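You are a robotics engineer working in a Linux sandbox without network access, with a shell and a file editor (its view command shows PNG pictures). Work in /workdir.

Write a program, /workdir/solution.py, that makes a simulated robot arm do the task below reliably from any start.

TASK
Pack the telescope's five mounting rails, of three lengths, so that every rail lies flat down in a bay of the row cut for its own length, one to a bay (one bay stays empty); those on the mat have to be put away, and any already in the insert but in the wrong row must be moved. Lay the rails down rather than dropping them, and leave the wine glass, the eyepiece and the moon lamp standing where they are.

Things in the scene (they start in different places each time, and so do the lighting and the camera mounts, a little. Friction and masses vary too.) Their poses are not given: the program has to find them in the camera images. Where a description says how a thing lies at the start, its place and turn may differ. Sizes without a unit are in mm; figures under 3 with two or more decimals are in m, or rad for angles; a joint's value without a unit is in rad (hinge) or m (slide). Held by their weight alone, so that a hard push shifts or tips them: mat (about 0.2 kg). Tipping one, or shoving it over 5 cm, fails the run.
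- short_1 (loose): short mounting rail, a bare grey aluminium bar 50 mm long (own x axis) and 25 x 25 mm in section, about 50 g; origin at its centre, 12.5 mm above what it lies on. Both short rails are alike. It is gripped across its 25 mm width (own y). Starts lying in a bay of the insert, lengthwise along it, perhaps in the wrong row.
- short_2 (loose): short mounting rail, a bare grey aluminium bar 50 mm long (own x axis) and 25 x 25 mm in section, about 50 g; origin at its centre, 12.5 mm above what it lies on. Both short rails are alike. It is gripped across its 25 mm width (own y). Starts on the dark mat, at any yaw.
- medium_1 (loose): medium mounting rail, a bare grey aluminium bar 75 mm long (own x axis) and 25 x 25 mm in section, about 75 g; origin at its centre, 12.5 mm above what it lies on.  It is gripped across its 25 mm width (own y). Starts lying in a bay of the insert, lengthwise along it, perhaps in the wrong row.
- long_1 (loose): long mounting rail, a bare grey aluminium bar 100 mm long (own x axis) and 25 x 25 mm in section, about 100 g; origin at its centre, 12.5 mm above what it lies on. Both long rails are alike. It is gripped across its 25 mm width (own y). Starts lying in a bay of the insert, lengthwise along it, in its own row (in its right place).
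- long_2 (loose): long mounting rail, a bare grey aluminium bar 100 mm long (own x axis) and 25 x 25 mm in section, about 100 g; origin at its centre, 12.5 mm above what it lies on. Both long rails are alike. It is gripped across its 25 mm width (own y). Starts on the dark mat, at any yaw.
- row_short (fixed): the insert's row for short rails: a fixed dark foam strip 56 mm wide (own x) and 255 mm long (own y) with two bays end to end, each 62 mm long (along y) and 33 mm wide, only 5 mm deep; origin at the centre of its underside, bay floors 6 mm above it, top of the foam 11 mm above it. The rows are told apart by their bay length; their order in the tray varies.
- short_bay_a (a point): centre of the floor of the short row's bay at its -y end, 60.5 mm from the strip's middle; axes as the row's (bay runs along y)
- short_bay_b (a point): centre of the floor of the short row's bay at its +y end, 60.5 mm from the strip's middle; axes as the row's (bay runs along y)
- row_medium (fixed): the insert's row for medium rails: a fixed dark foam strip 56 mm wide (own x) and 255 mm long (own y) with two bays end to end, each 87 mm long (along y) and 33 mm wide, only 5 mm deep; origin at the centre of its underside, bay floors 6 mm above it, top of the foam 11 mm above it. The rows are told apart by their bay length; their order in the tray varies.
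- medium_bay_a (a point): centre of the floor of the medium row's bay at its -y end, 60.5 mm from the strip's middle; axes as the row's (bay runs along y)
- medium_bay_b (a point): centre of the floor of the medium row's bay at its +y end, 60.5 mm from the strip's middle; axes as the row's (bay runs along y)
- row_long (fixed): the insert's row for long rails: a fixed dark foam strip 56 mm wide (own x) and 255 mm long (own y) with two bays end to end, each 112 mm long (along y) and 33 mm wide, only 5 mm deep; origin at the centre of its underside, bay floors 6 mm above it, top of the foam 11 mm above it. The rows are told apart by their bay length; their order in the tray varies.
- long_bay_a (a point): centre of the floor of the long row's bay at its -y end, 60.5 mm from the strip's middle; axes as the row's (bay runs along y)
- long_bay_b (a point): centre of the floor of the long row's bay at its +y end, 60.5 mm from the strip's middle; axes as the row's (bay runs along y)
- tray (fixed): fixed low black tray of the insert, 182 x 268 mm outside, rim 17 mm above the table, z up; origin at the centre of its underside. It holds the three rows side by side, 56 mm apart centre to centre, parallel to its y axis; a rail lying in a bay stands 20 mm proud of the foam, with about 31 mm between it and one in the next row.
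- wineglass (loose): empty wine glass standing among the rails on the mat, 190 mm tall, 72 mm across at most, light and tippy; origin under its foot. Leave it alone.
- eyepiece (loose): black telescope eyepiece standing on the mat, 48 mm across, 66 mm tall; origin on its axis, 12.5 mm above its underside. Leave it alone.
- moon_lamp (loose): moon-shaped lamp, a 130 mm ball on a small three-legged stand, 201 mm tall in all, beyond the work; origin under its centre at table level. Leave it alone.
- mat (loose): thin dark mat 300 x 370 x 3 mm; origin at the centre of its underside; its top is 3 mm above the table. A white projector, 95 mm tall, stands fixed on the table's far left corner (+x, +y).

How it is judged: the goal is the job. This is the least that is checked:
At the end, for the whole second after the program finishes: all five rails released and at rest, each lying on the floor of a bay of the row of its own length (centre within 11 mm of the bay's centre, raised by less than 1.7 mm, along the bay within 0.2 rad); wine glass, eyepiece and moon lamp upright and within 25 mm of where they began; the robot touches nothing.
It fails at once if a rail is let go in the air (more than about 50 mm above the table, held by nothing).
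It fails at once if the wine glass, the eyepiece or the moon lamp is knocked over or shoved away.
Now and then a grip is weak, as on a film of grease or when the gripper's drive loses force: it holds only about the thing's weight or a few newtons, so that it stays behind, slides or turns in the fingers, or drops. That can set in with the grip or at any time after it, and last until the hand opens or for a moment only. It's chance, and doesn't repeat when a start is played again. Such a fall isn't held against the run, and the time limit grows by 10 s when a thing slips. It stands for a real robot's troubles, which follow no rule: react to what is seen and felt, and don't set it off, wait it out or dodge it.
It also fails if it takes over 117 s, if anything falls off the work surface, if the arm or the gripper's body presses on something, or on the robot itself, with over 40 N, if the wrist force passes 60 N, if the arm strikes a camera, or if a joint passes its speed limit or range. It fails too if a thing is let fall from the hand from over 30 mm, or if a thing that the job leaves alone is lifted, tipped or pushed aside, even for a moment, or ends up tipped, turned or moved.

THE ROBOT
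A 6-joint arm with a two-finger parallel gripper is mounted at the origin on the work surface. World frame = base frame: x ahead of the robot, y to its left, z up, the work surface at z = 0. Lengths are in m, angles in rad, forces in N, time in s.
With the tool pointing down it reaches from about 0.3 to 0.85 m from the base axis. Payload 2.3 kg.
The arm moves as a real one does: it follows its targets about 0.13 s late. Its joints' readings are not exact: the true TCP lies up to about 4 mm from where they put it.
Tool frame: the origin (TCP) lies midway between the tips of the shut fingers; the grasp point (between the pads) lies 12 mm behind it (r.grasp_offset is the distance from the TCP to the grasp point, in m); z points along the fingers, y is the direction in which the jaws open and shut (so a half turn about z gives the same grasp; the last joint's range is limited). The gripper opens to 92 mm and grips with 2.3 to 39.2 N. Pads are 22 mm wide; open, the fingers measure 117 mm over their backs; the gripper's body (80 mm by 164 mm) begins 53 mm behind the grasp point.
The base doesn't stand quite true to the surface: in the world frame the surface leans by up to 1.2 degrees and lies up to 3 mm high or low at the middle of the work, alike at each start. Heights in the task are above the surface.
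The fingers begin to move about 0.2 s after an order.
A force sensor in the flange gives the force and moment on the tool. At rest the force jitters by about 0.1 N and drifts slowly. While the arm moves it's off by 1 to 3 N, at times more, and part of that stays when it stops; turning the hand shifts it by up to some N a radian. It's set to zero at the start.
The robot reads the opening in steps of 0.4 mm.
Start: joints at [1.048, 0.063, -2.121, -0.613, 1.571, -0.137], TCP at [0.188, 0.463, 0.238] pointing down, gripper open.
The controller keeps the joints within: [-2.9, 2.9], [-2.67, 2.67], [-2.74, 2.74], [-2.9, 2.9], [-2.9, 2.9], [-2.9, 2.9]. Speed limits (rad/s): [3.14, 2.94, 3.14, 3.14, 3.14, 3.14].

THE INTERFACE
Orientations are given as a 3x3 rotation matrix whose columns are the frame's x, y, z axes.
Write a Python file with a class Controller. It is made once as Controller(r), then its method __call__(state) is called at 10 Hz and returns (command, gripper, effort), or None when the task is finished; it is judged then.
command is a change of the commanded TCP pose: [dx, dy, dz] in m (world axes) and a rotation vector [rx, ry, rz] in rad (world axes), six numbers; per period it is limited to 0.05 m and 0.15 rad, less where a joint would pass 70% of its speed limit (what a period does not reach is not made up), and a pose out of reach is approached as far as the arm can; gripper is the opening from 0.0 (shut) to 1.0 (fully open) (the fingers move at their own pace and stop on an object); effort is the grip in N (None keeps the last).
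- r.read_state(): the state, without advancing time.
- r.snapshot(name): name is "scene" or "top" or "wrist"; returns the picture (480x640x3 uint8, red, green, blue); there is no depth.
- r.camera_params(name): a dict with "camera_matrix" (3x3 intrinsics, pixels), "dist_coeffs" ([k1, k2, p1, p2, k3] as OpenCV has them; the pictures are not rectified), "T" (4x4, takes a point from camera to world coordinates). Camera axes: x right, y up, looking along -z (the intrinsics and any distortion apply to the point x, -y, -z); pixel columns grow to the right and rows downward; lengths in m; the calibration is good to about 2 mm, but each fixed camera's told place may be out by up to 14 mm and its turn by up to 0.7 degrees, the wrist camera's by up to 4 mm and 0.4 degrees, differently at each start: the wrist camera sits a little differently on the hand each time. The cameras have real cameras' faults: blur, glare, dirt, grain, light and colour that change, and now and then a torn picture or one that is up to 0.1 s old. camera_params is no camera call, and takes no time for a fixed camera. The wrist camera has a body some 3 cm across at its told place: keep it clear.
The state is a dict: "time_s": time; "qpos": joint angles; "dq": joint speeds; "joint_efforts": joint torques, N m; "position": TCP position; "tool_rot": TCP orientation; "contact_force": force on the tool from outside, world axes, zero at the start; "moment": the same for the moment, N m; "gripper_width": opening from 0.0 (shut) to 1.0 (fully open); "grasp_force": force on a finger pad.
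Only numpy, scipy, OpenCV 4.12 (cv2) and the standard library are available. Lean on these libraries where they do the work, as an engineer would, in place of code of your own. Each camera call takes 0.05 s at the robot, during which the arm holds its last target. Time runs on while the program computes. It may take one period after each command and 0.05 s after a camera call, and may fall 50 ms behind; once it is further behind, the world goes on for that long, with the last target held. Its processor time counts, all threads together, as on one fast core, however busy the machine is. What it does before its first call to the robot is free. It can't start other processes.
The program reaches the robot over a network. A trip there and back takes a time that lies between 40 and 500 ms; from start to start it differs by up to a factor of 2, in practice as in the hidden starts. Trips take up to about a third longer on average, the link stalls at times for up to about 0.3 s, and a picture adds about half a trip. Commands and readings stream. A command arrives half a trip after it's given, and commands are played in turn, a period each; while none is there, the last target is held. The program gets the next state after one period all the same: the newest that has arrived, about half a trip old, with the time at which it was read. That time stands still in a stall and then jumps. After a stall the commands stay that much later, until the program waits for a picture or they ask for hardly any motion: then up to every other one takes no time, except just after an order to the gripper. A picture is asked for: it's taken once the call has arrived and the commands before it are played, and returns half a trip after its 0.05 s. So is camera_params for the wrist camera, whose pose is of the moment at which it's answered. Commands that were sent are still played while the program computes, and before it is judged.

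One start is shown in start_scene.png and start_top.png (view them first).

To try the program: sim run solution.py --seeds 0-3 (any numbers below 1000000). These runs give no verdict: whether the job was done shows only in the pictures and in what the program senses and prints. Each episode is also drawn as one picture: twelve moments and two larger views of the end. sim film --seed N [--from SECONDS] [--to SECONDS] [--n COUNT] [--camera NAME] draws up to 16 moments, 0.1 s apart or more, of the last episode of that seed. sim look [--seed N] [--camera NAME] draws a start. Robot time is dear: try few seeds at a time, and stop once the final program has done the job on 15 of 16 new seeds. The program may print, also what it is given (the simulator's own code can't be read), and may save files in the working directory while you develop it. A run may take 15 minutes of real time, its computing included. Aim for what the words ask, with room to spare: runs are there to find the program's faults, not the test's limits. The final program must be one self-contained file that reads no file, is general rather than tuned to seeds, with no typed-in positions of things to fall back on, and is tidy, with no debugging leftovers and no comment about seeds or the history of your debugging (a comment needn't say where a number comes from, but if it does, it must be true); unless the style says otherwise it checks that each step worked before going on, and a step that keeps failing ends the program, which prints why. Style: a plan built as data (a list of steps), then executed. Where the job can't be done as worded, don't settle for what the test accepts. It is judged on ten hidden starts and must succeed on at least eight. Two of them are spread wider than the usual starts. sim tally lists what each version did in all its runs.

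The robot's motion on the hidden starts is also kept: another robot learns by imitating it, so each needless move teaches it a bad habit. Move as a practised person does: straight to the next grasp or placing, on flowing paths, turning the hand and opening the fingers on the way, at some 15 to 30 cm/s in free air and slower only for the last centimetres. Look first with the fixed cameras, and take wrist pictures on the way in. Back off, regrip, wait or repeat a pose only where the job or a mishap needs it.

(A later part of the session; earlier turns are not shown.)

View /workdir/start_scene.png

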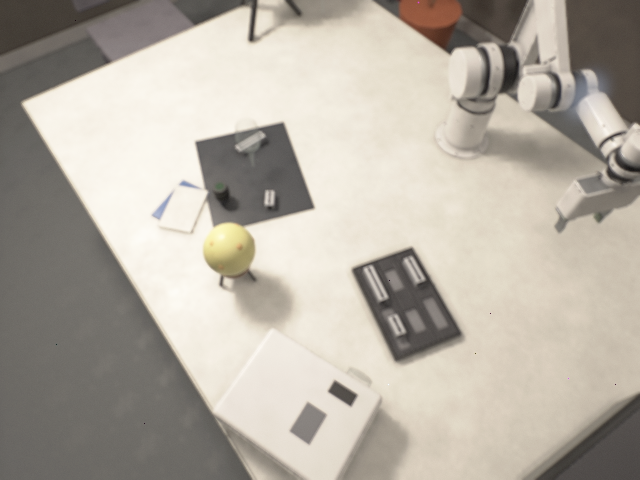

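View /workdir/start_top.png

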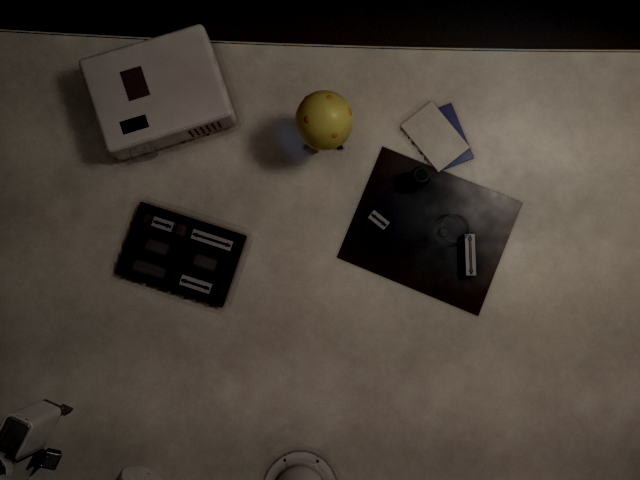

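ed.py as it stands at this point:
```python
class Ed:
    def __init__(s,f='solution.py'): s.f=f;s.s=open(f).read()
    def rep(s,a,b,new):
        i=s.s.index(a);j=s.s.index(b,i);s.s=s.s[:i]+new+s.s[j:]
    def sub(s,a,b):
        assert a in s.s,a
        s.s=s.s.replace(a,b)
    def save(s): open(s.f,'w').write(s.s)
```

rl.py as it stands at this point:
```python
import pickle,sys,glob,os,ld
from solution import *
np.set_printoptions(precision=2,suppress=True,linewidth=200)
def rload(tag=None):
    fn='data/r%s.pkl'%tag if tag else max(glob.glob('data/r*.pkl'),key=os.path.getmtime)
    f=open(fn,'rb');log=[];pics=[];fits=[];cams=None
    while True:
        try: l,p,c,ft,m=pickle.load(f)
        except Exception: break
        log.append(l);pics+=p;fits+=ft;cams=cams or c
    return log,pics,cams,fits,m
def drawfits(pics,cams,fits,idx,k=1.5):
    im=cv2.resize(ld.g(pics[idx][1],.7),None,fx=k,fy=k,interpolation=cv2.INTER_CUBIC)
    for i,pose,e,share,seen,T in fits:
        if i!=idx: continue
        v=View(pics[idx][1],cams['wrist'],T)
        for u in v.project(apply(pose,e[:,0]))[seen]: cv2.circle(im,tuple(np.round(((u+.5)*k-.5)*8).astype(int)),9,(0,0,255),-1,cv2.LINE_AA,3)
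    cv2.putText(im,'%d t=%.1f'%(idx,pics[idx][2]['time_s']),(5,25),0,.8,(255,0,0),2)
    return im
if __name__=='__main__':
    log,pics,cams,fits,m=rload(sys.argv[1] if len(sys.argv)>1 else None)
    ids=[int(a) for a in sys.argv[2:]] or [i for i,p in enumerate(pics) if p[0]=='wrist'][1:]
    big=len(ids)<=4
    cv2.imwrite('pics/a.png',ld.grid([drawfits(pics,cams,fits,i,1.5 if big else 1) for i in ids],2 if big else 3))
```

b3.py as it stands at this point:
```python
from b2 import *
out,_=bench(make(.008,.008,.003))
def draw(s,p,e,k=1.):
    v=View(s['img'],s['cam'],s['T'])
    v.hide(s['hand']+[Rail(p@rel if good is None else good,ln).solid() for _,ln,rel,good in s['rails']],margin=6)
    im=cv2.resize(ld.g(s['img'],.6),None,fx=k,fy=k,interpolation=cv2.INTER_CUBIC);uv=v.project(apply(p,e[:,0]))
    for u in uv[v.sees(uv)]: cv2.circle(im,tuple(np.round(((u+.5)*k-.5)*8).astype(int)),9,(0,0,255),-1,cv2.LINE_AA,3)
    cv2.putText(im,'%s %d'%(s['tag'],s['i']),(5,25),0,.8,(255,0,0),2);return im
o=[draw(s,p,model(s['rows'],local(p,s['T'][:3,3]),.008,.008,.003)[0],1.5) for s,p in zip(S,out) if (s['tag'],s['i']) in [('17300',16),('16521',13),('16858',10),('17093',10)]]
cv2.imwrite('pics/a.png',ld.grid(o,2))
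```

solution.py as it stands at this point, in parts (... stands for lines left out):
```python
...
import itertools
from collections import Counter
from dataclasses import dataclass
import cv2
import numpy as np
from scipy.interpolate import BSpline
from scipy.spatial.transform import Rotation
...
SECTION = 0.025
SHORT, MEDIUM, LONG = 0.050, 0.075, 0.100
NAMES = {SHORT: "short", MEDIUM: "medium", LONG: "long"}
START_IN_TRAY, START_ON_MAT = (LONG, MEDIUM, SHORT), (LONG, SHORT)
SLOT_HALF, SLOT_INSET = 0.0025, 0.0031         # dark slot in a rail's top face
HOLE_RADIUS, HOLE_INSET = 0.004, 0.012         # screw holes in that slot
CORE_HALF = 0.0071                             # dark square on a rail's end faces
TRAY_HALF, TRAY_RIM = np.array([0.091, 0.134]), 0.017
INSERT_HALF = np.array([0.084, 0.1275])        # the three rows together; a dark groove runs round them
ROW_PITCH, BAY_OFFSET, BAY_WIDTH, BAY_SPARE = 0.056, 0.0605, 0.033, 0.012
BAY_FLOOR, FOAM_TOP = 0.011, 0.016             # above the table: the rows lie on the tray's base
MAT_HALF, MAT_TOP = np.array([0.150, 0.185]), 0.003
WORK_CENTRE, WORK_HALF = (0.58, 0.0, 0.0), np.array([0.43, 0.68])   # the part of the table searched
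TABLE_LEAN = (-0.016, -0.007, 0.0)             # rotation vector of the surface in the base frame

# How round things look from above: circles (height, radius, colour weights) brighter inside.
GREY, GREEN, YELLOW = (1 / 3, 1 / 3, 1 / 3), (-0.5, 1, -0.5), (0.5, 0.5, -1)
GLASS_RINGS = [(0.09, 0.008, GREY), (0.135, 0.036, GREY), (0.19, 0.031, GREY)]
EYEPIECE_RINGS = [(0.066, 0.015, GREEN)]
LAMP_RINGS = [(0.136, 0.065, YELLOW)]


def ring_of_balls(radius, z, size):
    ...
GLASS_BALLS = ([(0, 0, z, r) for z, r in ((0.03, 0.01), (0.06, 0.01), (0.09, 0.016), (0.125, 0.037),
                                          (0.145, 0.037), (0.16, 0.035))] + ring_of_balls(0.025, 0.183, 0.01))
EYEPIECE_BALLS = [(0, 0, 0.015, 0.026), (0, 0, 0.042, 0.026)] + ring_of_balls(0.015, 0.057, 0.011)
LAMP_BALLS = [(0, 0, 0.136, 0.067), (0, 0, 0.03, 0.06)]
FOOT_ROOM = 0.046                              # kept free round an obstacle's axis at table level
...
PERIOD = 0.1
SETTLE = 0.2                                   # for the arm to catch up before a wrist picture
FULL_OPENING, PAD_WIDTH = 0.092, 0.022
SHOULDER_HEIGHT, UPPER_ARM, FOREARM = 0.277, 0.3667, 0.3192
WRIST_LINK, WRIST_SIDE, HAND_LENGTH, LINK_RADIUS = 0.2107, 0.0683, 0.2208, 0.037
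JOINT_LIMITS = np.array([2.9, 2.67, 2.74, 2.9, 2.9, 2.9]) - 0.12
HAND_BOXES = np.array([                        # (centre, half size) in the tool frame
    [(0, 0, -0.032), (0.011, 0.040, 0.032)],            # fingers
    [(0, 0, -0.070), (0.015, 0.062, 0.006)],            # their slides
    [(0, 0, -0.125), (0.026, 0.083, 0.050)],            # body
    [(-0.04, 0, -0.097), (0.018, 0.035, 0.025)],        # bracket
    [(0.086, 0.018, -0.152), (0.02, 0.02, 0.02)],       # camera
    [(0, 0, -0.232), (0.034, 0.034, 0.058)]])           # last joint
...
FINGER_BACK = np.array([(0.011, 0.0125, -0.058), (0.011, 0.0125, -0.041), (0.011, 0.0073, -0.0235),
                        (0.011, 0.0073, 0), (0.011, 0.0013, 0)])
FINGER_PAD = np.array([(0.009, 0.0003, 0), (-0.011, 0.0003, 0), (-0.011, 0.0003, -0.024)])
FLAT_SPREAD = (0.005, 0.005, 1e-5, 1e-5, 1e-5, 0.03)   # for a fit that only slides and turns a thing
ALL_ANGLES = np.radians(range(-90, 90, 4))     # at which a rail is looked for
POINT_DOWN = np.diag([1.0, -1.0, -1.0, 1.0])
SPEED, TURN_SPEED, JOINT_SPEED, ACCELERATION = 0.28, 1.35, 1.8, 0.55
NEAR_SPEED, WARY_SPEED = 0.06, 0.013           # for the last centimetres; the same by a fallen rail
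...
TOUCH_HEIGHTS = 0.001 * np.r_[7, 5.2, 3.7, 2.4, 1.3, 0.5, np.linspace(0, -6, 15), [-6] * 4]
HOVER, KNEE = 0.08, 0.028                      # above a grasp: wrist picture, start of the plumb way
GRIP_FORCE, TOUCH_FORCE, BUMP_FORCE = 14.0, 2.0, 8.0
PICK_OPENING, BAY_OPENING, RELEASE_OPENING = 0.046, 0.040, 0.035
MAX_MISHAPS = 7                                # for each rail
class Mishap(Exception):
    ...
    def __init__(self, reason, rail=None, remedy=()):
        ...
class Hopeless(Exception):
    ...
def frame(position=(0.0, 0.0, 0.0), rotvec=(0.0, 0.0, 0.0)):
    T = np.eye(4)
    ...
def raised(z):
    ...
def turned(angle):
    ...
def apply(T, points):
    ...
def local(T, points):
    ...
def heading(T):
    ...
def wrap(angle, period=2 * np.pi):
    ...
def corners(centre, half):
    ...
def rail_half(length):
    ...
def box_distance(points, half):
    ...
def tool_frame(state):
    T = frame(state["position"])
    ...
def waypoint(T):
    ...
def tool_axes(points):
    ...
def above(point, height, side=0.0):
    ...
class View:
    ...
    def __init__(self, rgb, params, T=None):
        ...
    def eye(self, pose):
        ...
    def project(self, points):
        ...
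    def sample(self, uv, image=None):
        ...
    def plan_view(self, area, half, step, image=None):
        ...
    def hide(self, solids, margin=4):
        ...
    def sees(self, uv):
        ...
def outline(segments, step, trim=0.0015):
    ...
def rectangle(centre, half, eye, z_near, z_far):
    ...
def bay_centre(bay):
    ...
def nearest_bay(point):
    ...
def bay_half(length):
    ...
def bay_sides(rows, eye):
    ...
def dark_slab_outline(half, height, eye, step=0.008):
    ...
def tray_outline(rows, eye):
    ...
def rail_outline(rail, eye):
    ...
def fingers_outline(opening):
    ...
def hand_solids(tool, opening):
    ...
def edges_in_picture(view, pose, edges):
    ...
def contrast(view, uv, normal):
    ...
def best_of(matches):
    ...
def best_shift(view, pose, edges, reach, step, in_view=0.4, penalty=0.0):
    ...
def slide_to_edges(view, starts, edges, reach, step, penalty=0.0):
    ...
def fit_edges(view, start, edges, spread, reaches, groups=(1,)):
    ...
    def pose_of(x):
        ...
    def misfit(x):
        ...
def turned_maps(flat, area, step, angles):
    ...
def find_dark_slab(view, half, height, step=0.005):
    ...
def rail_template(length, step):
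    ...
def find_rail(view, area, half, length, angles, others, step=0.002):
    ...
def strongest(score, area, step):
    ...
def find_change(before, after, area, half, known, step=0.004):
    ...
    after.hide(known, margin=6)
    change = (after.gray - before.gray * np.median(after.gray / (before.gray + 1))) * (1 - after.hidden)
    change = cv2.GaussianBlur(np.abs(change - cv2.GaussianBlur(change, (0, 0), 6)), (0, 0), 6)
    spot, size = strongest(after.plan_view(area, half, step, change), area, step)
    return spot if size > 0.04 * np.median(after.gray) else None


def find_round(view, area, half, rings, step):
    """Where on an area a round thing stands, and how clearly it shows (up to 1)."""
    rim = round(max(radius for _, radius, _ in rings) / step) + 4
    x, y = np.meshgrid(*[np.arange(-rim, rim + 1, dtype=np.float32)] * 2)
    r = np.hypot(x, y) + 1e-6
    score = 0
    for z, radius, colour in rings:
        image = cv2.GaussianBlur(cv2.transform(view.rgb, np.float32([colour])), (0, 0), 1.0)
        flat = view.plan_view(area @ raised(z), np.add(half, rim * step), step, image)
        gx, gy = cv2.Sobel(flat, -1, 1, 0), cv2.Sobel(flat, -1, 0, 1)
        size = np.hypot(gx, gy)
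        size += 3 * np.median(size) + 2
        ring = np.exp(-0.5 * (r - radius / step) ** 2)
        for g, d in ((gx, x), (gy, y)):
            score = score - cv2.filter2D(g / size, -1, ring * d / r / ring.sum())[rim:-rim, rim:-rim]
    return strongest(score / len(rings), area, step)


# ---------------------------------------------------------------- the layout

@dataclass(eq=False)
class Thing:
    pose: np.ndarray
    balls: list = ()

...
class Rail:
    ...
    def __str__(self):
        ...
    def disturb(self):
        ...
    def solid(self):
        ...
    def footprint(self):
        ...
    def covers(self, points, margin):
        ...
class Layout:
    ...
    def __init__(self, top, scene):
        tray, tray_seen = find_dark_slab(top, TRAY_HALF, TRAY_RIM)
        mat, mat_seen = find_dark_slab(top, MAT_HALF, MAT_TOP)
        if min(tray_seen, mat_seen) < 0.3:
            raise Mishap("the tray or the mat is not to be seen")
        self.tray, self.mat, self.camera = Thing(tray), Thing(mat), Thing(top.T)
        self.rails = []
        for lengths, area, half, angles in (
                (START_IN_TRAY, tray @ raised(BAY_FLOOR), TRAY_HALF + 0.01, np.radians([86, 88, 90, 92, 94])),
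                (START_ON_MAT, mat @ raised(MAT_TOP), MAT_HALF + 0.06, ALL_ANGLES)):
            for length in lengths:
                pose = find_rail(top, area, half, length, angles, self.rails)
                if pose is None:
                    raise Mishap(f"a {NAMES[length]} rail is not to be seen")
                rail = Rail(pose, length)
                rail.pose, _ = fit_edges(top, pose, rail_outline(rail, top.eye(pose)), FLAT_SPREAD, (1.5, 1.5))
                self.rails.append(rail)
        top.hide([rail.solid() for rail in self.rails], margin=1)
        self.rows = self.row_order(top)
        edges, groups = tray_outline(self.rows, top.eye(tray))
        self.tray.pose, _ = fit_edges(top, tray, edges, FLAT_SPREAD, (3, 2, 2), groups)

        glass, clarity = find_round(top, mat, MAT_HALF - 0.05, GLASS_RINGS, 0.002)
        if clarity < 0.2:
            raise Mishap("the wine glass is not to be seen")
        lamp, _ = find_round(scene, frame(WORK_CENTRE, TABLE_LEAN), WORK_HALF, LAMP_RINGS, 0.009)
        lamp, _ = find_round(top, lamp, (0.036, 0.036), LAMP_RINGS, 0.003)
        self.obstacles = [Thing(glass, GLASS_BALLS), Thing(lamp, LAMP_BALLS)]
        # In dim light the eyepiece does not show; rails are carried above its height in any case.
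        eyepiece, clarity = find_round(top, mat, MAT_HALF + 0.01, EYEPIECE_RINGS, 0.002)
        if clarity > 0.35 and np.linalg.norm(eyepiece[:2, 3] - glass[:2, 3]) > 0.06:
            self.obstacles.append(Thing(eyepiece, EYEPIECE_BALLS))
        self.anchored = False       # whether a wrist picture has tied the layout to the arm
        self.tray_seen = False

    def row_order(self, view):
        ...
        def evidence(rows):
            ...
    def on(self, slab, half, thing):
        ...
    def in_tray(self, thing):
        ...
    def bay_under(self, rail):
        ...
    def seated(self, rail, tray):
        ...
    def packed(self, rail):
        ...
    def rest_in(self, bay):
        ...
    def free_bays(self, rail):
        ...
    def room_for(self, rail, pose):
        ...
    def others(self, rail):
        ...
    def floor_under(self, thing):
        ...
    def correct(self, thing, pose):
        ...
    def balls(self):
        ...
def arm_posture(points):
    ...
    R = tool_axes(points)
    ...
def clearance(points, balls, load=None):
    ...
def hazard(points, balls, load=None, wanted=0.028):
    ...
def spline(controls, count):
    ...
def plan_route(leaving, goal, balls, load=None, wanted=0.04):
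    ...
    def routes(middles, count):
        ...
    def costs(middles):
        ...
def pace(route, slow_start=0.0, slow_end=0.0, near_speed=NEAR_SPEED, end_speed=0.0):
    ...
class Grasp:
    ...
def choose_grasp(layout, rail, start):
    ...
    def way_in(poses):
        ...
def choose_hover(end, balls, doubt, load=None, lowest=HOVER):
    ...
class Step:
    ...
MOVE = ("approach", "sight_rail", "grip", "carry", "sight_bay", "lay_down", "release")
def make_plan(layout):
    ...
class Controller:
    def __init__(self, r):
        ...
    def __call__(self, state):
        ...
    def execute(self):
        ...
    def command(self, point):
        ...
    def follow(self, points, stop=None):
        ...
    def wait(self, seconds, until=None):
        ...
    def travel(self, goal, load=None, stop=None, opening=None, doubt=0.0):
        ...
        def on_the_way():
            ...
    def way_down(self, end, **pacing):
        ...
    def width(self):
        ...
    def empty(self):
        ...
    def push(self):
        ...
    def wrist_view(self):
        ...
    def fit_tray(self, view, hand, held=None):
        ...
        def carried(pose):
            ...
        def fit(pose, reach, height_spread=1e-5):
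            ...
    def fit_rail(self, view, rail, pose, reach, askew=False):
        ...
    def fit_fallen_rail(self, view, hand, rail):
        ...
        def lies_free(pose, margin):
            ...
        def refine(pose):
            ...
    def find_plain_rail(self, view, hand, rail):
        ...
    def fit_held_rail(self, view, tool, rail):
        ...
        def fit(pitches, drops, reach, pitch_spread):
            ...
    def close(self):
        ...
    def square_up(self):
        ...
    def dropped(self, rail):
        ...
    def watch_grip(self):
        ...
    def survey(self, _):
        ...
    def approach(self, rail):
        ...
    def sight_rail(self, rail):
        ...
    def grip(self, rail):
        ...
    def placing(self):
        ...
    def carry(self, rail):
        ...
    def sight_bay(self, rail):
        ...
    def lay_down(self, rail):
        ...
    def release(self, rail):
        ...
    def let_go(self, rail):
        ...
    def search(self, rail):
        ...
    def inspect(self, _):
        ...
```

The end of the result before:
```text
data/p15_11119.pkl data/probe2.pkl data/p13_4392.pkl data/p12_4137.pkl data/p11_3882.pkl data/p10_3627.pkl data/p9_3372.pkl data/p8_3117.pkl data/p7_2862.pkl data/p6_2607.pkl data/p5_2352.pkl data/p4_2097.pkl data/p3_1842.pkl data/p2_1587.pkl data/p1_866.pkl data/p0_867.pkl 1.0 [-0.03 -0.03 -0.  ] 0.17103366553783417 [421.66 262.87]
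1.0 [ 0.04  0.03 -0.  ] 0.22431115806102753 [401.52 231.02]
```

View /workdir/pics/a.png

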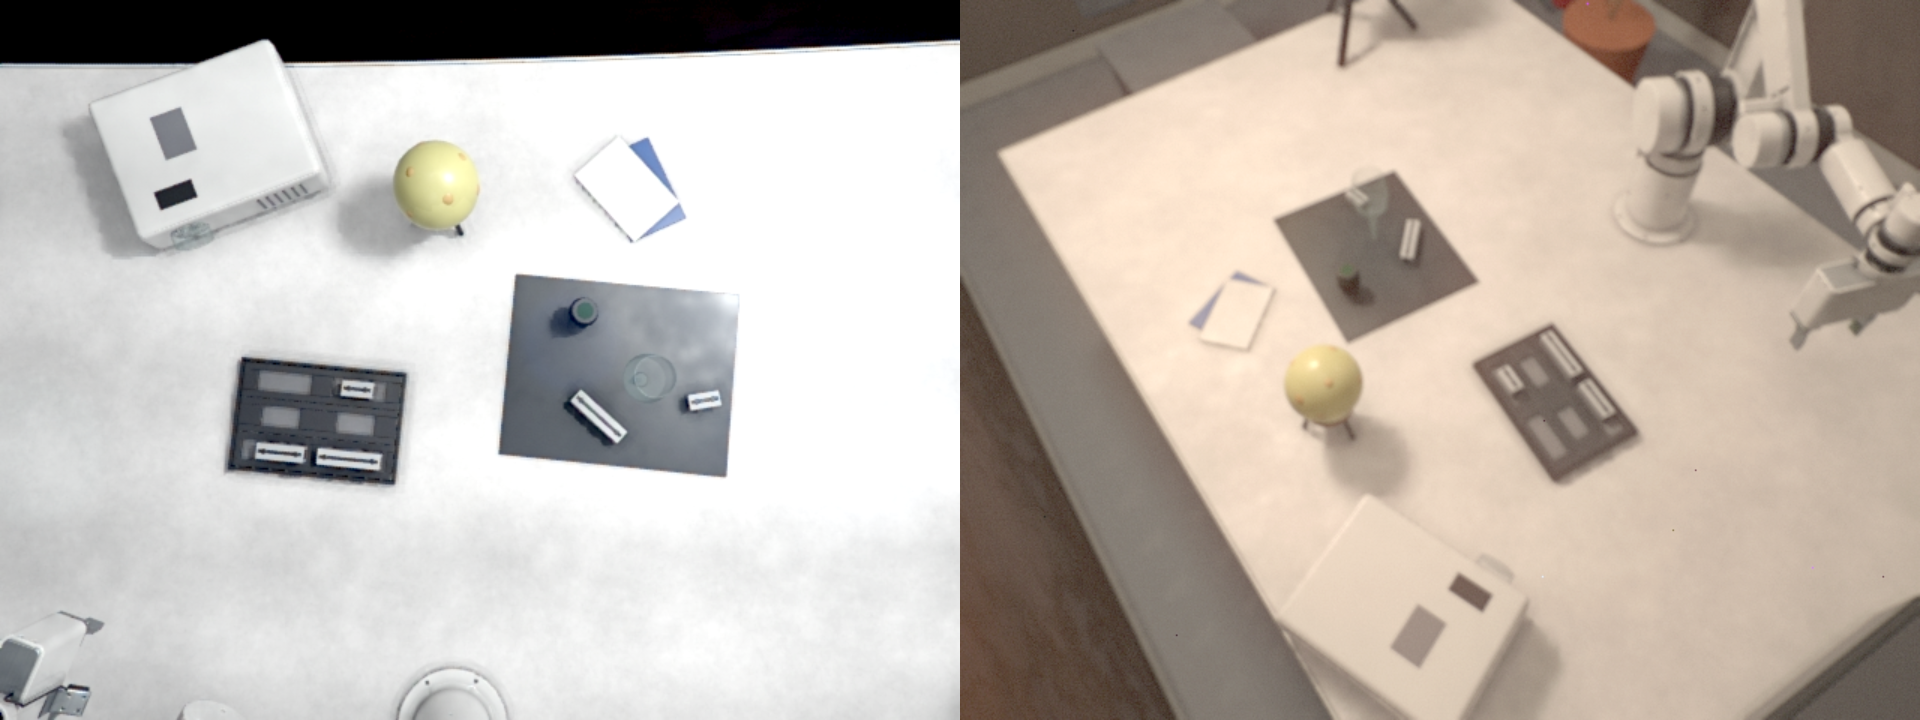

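```bash
cd /workdir && cat > g1.py <<'E'
from rl import *
G=[]
for k in list(range(14))+[15]:
    d=ld.load(k)
    for j in (0,1): G.append(('p%d'%k,d['top'][j],d['top_p'],d['scene'][j],d['scene_p']))
for fn in sorted(glob.glob('data/r*.pkl')):
    log,pics,cams,fits,m=rload(fn[6:-4]);G.append((fn[5:-4],pics[1][1],cams['top'],pics[2][1],cams['scene']))
O=[];ims=[]
for n,t,tp,s,sp in G:
    top=View(t,tp);mat,sh=find_dark_slab(top,MAT_HALF,MAT_TOP)
    g,c=find_round(top,mat,MAT_HALF-.05,GLASS_RINGS,.002)
    if n=='p15':
        P=np.array([apply(mat,(x,y,0)) for x in np.arange(-.1,.1,.001) for y in np.arange(-.13,.13,.001)])
        g=frame(P[np.linalg.norm(top.project(P+(0,0,.135))-(433,251.5),axis=1).argmin()])
    O.append((n,t,tp,s,sp,mat,g))
    if not ims or n!=O[-2][0]:
        im=ld.g(top.plan_view(frame(g[:3,3]+(0,0,.135)),(.06,.06),.0005,t),.7).copy();cv2.putText(im,'%s %.2f'%(n,c),(3,15),0,.5,(0,0,255),1);ims.append(im)
pickle.dump(O,open('data/glass.p','wb'));cv2.imwrite('pics/a.png',ld.grid(ims,8))
print(np.array([local(o[5],o[6][:3,3])[:2] for o in O]).__abs__().max(0))
E
python3 g1.py
```

View /workdir/pics/a.png

```text
[0.01 0.02]
```

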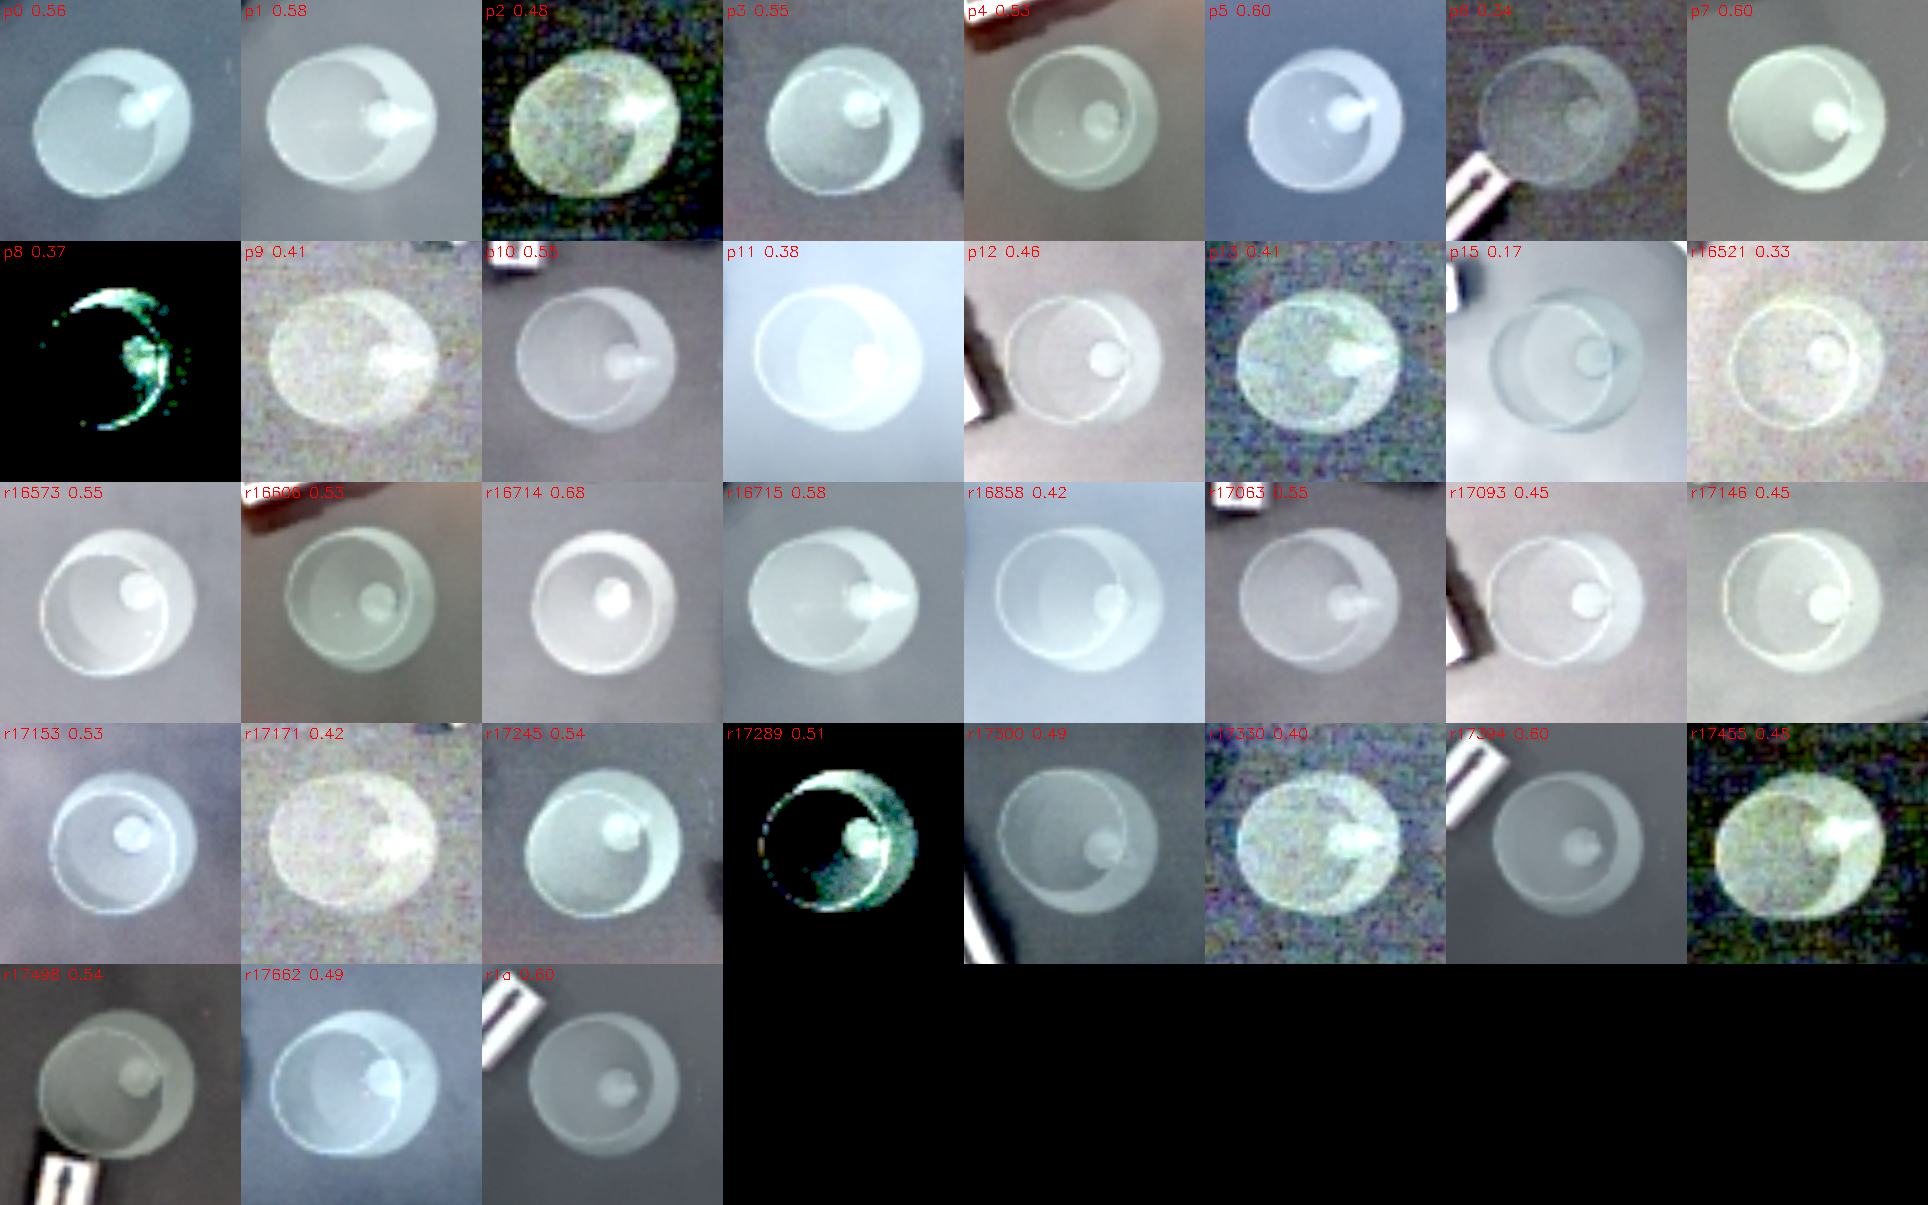

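```bash
cd /workdir && cat > g2.py <<'E'
from rl import *
O=pickle.load(open('data/glass.p','rb'))
step=.002;half=MAT_HALF-.05
def maps(view,area,rings,colour,blur=1.0):
    rim=22;x,y=np.meshgrid(*[np.arange(-rim,rim+1,dtype=np.float32)]*2);r=np.hypot(x,y)+1e-6
    S=0;D=0
    image=cv2.GaussianBlur(cv2.transform(view.rgb,np.float32([colour])),(0,0),blur)
    for z,radius in rings:
        flat=view.plan_view(area@raised(z),np.add(half,rim*step),step,image)
        gx,gy=cv2.Sobel(flat,-1,1,0),cv2.Sobel(flat,-1,0,1)
        size=np.hypot(gx,gy);n=size+3*np.median(size)+2
        ring=np.exp(-.5*(r-radius/step)**2);ring/=ring.sum()
        f=lambda a,k:cv2.filter2D(a,-1,ring*k)[rim:-rim,rim:-rim]
        S=S-f(gx/n,x/r)-f(gy/n,y/r)
        D=D+f((gx*gx-gy*gy)/n/(size+1e-6),(x*x-y*y)/r/r)+f(2*gx*gy/n/(size+1e-6),2*x*y/r/r)
    return S/len(rings),D/len(rings)
R=[(0.09,0.008),(0.135,0.036),(0.19,0.031)]
M=[]
for n,t,tp,s,sp,mat,g in O:
    v=View(t,tp);a=maps(v,mat,R,GREY);b=maps(v,mat,R,GREEN);c=maps(v,mat,R,(-1,1,0));d=maps(v,mat,R[1:],GREY);e=maps(v,mat,R[1:],GREEN,1.5)
    X,Y=np.meshgrid(*[np.arange(-round(h/step),round(h/step)+1)*step for h in half],indexing='ij');q=local(mat,g[:3,3])
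    M.append((n,dict(S=a[0],D=a[1],GS=b[0],GD=b[1],RS=c[0],S2=d[0],D2=d[1],GS2=e[0]),np.hypot(X-q[0],Y-q[1])))
for ex in ['S','D','D2','GS','GS2','RS','abs(S)','D+GS','D2+GS2','D+RS','D+GS+.3*S','D+GS2+.5*abs(S)','D2+GS2+.5*abs(S2)']:
    res=[]
    for n,m,dist in M:
        sc=eval(ex,{},m);i=sc.argmax();res.append((sc[dist<.006].max(),sc[dist>.015].max(),dist.ravel()[i]*1e3))
    res=np.array(res);k=np.argsort(res[:,0]/res[:,1])[:4]
    print('%-22s true min %.2f false max %.2f err max %.0f'%(ex,res[:,0].min(),res[:,1].max(),res[:,2].max()),[(M[i][0],round(res[i,0],2),round(res[i,1],2)) for i in k])
E
python3 g2.py | sed 's/np.float64//g'
```

```text
S                      true min 0.13 false max 0.36 err max 21 [('p15', (0.13), (0.17)), ('p15', (0.13), (0.17)), ('p8', (0.37), (0.32)), ('p11', (0.38), (0.31))]
D                      true min 0.29 false max 0.35 err max 4 [('p15', (0.31), (0.25)), ('p15', (0.3), (0.25)), ('r16521', (0.34), (0.26)), ('p10', (0.48), (0.35))]
D2                     true min 0.22 false max 0.43 err max 125 [('p8', (0.22), (0.28)), ('r16521', (0.37), (0.35)), ('p8', (0.31), (0.28)), ('p15', (0.35), (0.28))]
GS                     true min 0.06 false max 0.35 err max 153 [('p11', (0.06), (0.25)), ('p11', (0.09), (0.25)), ('p9', (0.06), (0.18)), ('p10', (0.16), (0.3))]
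GS2                    true min 0.11 false max 0.34 err max 159 [('r17171', (0.12), (0.17)), ('p9', (0.11), (0.14)), ('p6', (0.14), (0.17)), ('r16521', (0.16), (0.2))]
RS                     true min -0.10 false max 0.37 err max 157 [('p11', (-0.1), (0.2)), ('p11', (-0.07), (0.22)), ('p9', (0.07), (0.2)), ('r17171', (0.08), (0.19))]
abs(S)                 true min 0.13 false max 0.47 err max 136 [('p15', (0.13), (0.38)), ('p15', (0.13), (0.38)), ('r16521', (0.33), (0.39)), ('p12', (0.46), (0.4))]
D+GS                   true min 0.36 false max 0.59 err max 15 [('p11', (0.36), (0.38)), ('p11', (0.37), (0.38)), ('p10', (0.64), (0.59)), ('r17063', (0.64), (0.58))]
D2+GS2                 true min 0.40 false max 0.61 err max 4 [('p15', (0.67), (0.55)), ('p15', (0.66), (0.52)), ('p8', (0.4), (0.31)), ('r17093', (0.63), (0.45))]
D+RS                   true min 0.14 false max 0.62 err max 81 [('p11', (0.14), (0.32)), ('p11', (0.15), (0.34)), ('p15', (0.65), (0.59)), ('p15', (0.66), (0.59))]
D+GS+.3*S              true min 0.48 false max 0.57 err max 3 [('p11', (0.48), (0.47)), ('p11', (0.49), (0.46)), ('p15', (0.64), (0.49)), ('p15', (0.61), (0.46))]
D+GS2+.5*abs(S)        true min 0.63 false max 0.65 err max 3 [('p15', (0.68), (0.58)), ('p15', (0.67), (0.55)), ('p11', (0.87), (0.63)), ('p11', (0.88), (0.62))]
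D2+GS2+.5*abs(S2)      true min 0.51 false max 0.75 err max 4 [('p15', (0.68), (0.65)), ('p15', (0.67), (0.63)), ('p8', (0.51), (0.4)), ('r17093', (0.85), (0.63))]
```

```bash
cd /workdir && cat > g3.py <<'E'
from rl import *
import time
O=pickle.load(open('data/glass.p','rb'))
half=MAT_HALF-.05
def maps(view,area,rings,step,blur,w,rgb):
    rim=round(.036/step)+4;x,y=np.meshgrid(*[np.arange(-rim,rim+1,dtype=np.float32)]*2);r=np.hypot(x,y)+1e-6
    D=[]
    image=cv2.GaussianBlur(cv2.transform(view.rgb,np.float32([GREY,np.multiply(GREEN,rgb)])),(0,0),blur)
    for z,radius in rings:
        flat=view.plan_view(area@raised(z),np.add(half,rim*step),step,image)
        gx,gy=cv2.Sobel(flat,-1,1,0),cv2.Sobel(flat,-1,0,1)
        size=np.sqrt((gx*gx+gy*gy).sum(2));n=(size+3*np.median(size)+2)*(size+1e-6)
        ring=np.exp(-.5*((r-radius/step)/w)**2);ring/=ring.sum()
        f=lambda a,k:cv2.filter2D(a,-1,ring*k)[rim:-rim,rim:-rim]
        D.append(f((gx*gx-gy*gy).sum(2)/n,(x*x-y*y)/r/r)+f(2*(gx*gy).sum(2)/n,2*x*y/r/r))
    return np.array(D)
R=[(0.09,0.008),(0.135,0.036),(0.19,0.031)]
V=[View(t,tp) for n,t,tp,s,sp,mat,g in O]
for step,blur,w,rgb in [(.002,1,1,0),(.002,1,1,1),(.002,1,1,2),(.002,.7,.7,1),(.002,1,.7,1),(.002,1.3,.7,1)]:
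  M=[]
  for v,(n,t,tp,s,sp,mat,g) in zip(V,O):
    X,Y=np.meshgrid(*[np.arange(-round(h/step),round(h/step)+1)*step for h in half],indexing='ij');q=local(mat,g[:3,3])
    M.append((n,maps(v,mat,R,step,blur,w,rgb),np.hypot(X-q[0],Y-q[1])))
  print(step,blur,w,rgb)
  for ex in ['D.mean(0)','np.cbrt(np.maximum(D,.01).prod(0))','D.min(0)']:
    res=[]
    for n,D,dist in M:
        sc=eval(ex);i=sc.argmax();res.append((sc[dist<.006].max(),sc[dist>.015].max(),dist.ravel()[i]*1e3,1e3*dist[dist>.015][sc[dist>.015].argmax()]))
    res=np.array(res);k=np.argsort(res[:,0]/res[:,1])[:4]
    print('   %-12s true min %.2f false max %.2f err max %.0f'%(ex[:12],res[:,0].min(),res[:,1].max(),res[:,2].max()),[(M[i][0],round(res[i,0],2),round(res[i,1],2),int(res[i,3])) for i in k])
E
python3 g3.py | sed 's/np.float64//g'
```

```text
0.002 1 1 0
   D.mean(0)    true min 0.29 false max 0.35 err max 4 [('p15', (0.31), (0.25), 15), ('p15', (0.3), (0.25), 15), ('r16521', (0.34), (0.26), 110), ('p10', (0.48), (0.35), 97)]
   np.cbrt(np.m true min 0.27 false max 0.35 err max 3 [('p15', (0.3), (0.24), 15), ('p15', (0.3), (0.24), 15), ('p10', (0.48), (0.35), 97), ('r16521', (0.33), (0.24), 100)]
   D.min(0)     true min 0.20 false max 0.31 err max 4 [('p10', (0.41), (0.31), 97), ('r17063', (0.41), (0.31), 97), ('p10', (0.41), (0.31), 97), ('p0', (0.34), (0.24), 109)]
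0.002 1 1 1
   D.mean(0)    true min 0.29 false max 0.36 err max 4 [('p15', (0.31), (0.26), 15), ('p15', (0.31), (0.26), 15), ('r16521', (0.3), (0.24), 110), ('p10', (0.47), (0.36), 137)]
   np.cbrt(np.m true min 0.27 false max 0.35 err max 3 [('p15', (0.31), (0.24), 15), ('p15', (0.31), (0.24), 15), ('r16521', (0.29), (0.23), 100), ('p10', (0.47), (0.35), 137)]
   D.min(0)     true min 0.21 false max 0.31 err max 4 [('r17063', (0.4), (0.31), 97), ('p10', (0.4), (0.31), 97), ('p10', (0.4), (0.31), 97), ('p0', (0.33), (0.24), 108)]
0.002 1 1 2
   D.mean(0)    true min 0.24 false max 0.39 err max 4 [('p15', (0.32), (0.28), 136), ('p15', (0.32), (0.28), 136), ('p10', (0.44), (0.38), 137), ('r16521', (0.24), (0.21), 110)]
   np.cbrt(np.m true min 0.23 false max 0.36 err max 3 [('r16521', (0.24), (0.2), 100), ('p10', (0.44), (0.36), 137), ('r17063', (0.44), (0.35), 137), ('p15', (0.32), (0.25), 15)]
   D.min(0)     true min 0.17 false max 0.30 err max 4 [('r17063', (0.36), (0.3), 97), ('p10', (0.37), (0.3), 97), ('p10', (0.37), (0.29), 97), ('r16521', (0.21), (0.15), 102)]
0.002 0.7 0.7 1
   D.mean(0)    true min 0.30 false max 0.36 err max 4 [('p15', (0.36), (0.26), 17), ('r16521', (0.33), (0.23), 100), ('p15', (0.35), (0.25), 17), ('p10', (0.49), (0.33), 97)]
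   np.cbrt(np.m true min 0.29 false max 0.33 err max 4 [('p10', (0.49), (0.33), 97), ('p15', (0.35), (0.24), 15), ('p10', (0.49), (0.33), 97), ('r17063', (0.49), (0.33), 97)]
   D.min(0)     true min 0.21 false max 0.32 err max 4 [('p10', (0.42), (0.32), 96), ('r17063', (0.42), (0.32), 96), ('p10', (0.43), (0.31), 96), ('p8', (0.22), (0.14), 158)]
0.002 1 0.7 1
   D.mean(0)    true min 0.30 false max 0.37 err max 4 [('p15', (0.33), (0.26), 17), ('p15', (0.33), (0.26), 15), ('r16521', (0.32), (0.25), 100), ('p10', (0.49), (0.36), 137)]
   np.cbrt(np.m true min 0.28 false max 0.35 err max 4 [('p15', (0.33), (0.25), 15), ('p15', (0.33), (0.24), 15), ('r16521', (0.32), (0.24), 100), ('p10', (0.49), (0.35), 137)]
   D.min(0)     true min 0.22 false max 0.34 err max 4 [('p10', (0.42), (0.34), 97), ('r17063', (0.42), (0.34), 97), ('p10', (0.42), (0.33), 97), ('p0', (0.35), (0.25), 108)]
0.002 1.3 0.7 1
   D.mean(0)    true min 0.29 false max 0.39 err max 4 [('p15', (0.29), (0.26), 137), ('p15', (0.29), (0.26), 137), ('r16521', (0.31), (0.27), 110), ('r17063', (0.5), (0.39), 137)]
   np.cbrt(np.m true min 0.26 false max 0.38 err max 3 [('p15', (0.28), (0.24), 140), ('p15', (0.29), (0.24), 15), ('r16521', (0.3), (0.25), 100), ('p10', (0.49), (0.38), 137)]
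   D.min(0)     true min 0.22 false max 0.33 err max 6 [('p15', (0.23), (0.19), 140), ('p15', (0.23), (0.18), 138), ('r17063', (0.42), (0.33), 96), ('r16521', (0.25), (0.19), 100)]
```

```bash
cd /workdir && cp solution.py v15.py && python3 - <<'E'
from ed import Ed
e=Ed()
e.rep("def find_round(","# ---------------------------------------------------------------- the layout",'''def find_round(view, area, half, rings, step, either_way=False):
    """Where on an area a round thing stands, and how clearly it shows (up to 1).
    It is brighter inside its rings; with either_way it may as well be darker."""
    rim, order = round(max(radius for _, radius, _ in rings) / step) + 4, 2 if either_way else 1
    y, x = np.mgrid[-rim:rim + 1, -rim:rim + 1]
    scores = []
    for z, radius, colour in rings:
        image = cv2.GaussianBlur(cv2.transform(view.rgb, np.float32([colour])), (0, 0), 0.8)
        flat, hidden = (view.plan_view(area @ raised(z), np.add(half, rim * step), step, layer)
                        for layer in (image, view.hidden))
        size, angle = cv2.cartToPolar(cv2.Sobel(flat, -1, 1, 0), cv2.Sobel(flat, -1, 0, 1))
        weight = (1 - hidden) * size / (size + 3 * np.median(size) + 2)
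        ring = np.exp(-((np.hypot(x, y) - radius / step) ** 2))
        score = sum(cv2.filter2D(weight * wave(order * angle), -1, ring / ring.sum() * wave(order * np.arctan2(-y, -x)))
                    for wave in (np.cos, np.sin))
        scores.append(np.maximum(score[rim:-rim, rim:-rim], 0.01))
    return strongest(np.prod(scores, axis=0) ** (1 / len(rings)), area, step)


''')
e.sub("circles (height, radius, colour weights) brighter inside.","circles (height, radius, colour weights).")
e.sub('''        glass, clarity = find_round(top, mat, MAT_HALF - 0.05, GLASS_RINGS, 0.002)
        if clarity < 0.2:''','''        top.hide([rail.solid() for rail in self.rails], margin=3)
        glass, clarity = find_round(top, mat, MAT_HALF - 0.05, GLASS_RINGS, 0.002, either_way=True)
        if clarity < 0.15:''')
e.save()
E
cat > probe3.py <<'E'
import pickle,os
class Controller:
    def __init__(s,r):
        d={'st':r.read_state()}
        for n in ('top','scene','wrist'):
            d[n+'_p']=r.camera_params(n);d[n]=r.snapshot(n)
        tag='%.0f'%(d['top_p']['T'][:3,3]@(1e4,2e4,1e4));print(tag)
        pickle.dump(d,open('/workdir/data/s%s_%d.p'%(tag,os.getpid()),'wb'))
    def __call__(s,st): return None
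E
sim run probe3.py --seeds 200-231 | grep -A3 "^seed" | grep -v "peaks\|printed\|--" | paste - - | awk '{print $2,$4,$NF}' | tr '\n' ';'
cat > g4.py <<'E'
from rl import *
import v15,solution,time
rec=[];fr=solution.find_round
def f(*a,**k):
    r=fr(*a,**k);rec.append(r);return r
solution.find_round=f
O=pickle.load(open('data/glass.p','rb'))
for n,t,tp,s,sp,mat,g in O[::2][:15]+O[30:]:
    rec.clear();L=Layout(View(t,tp),View(s,sp))
    try: K=v15.Layout(v15.View(t,tp),v15.View(s,sp))
    except Exception: K=L
    print(n,np.round([r[1] for r in rec],2),np.round(1e3*np.linalg.norm(L.obstacles[0].pose[:2,3]-g[:2,3])),len(L.obstacles),len(K.obstacles),[round(1e3*np.linalg.norm(a.pose[:2,3]-b.pose[:2,3])) for a,b in zip(L.obstacles,K.obstacles)])
E
echo; python3 g4.py
```

```text
200: (3.18 17476;201: (2.5 17295;202: (2.99 16895;203: (2.83 17076;204: (2.33 16249;205: (2.83 17068;206: (2.63 17034;207: (2.48 16964;208: (2.62 17426;209: (2.37 16432;210: (3.1 16930;211: (2.84 16580;212: (2.72 16790;213: (2.65 17434;214: (2.63 16646;215: (2.56 17416;216: (2.62 17716;217: (2.51 16828;218: (3.08 17417;219: (2.57 16985;220: (2.73 17016;221: (2.34 16752;222: (2.87 16792;223: (2.43 16842;224: (2.62 16719;225: (2.9 17482;226: (2.53 16984;227: (2.78 16695;228: (2.42 16950;229: (2.5 17203;230: (3.01 17070;231: (2.46 16869;
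p0 [0.48 0.88 0.91 0.79] 4.0 3 3 [4, 0, 0]
p1 [0.51 0.72 0.87 0.85] 0.0 3 3 [0, 3, 0]
p2 [0.43 0.9  0.7  0.28] 0.0 2 2 [0, 0]
p3 [0.58 0.9  0.61 0.68] 0.0 3 3 [0, 4, 0]
p4 [0.59 0.88 0.88 0.78] 0.0 3 3 [0, 0, 0]
p5 [0.66 0.72 0.83 0.78] 0.0 3 3 [0, 0, 0]
p6 [0.36 0.75 0.7  0.49] 2.0 3 3 [2, 3, 0]
p7 [0.63 0.9  0.94 0.84] 2.0 3 3 [2, 0, 0]
p8 [0.28 0.85 0.71 0.34] 0.0 2 2 [0, 0]
p9 [0.34 0.83 0.49 0.48] 0.0 3 3 [0, 0, 0]
p10 [0.5  0.86 0.81 0.72] 3.0 3 3 [3, 3, 0]
p11 [0.38 0.82 0.79 0.84] 0.0 3 3 [0, 0, 0]
p12 [0.49 0.77 0.83 0.83] 0.0 3 3 [0, 0, 0]
p13 [0.36 0.88 0.69 0.42] 2.0 3 3 [2, 0, 3]
p15 [0.34 0.79 0.92 0.83] 2.0 3 3 [0, 0, 0]
r16521 [0.37 0.76 0.69 0.66] 0.0 3 3 [0, 0, 0]
r16573 [0.59 0.89 0.88 0.84] 2.0 3 3 [2, 0, 0]
r16606 [0.58 0.88 0.88 0.78] 0.0 3 3 [0, 0, 0]
r16714 [0.74 0.82 0.81 0.82] 3.0 3 3 [3, 0, 0]
r16715 [0.51 0.72 0.87 0.85] 0.0 3 3 [0, 3, 0]
r16858 [0.42 0.82 0.47 0.81] 0.0 3 3 [0, 0, 0]
r17063 [0.5  0.86 0.81 0.73] 3.0 3 3 [3, 3, 0]
r17093 [0.48 0.76 0.83 0.83] 0.0 3 3 [0, 0, 2]
r17146 [0.52 0.86 0.84 0.76] 2.0 3 3 [2, 0, 0]
r17153 [0.57 0.83 0.91 0.79] 0.0 3 3 [0, 0, 0]
r17171 [0.36 0.83 0.49 0.49] 0.0 3 3 [0, 0, 0]
r17245 [0.58 0.9  0.61 0.68] 2.0 3 3 [2, 3, 0]
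r17289 [0.53 0.85 0.79 0.38] 2.0 2 2 [2, 3]
r17300 [0.52 0.7  0.83 0.73] 0.0 3 3 [0, 0, 0]
r17330 [0.36 0.88 0.69 0.46] 2.0 3 3 [2, 0, 0]
r17394 [0.7  0.91 0.94 0.86] 2.0 3 3 [2, 0, 0]
r17455 [0.45 0.9  0.7  0.28] 0.0 2 2 [0, 0]
r17498 [0.54 0.78 0.75 0.83] 2.0 3 3 [2, 0, 0]
r17662 [0.47 0.77 0.88 0.81] 0.0 3 3 [0, 0, 0]
r1a [0.7  0.91 0.94 0.86] 2.0 3 3 [2, 0, 0]
```

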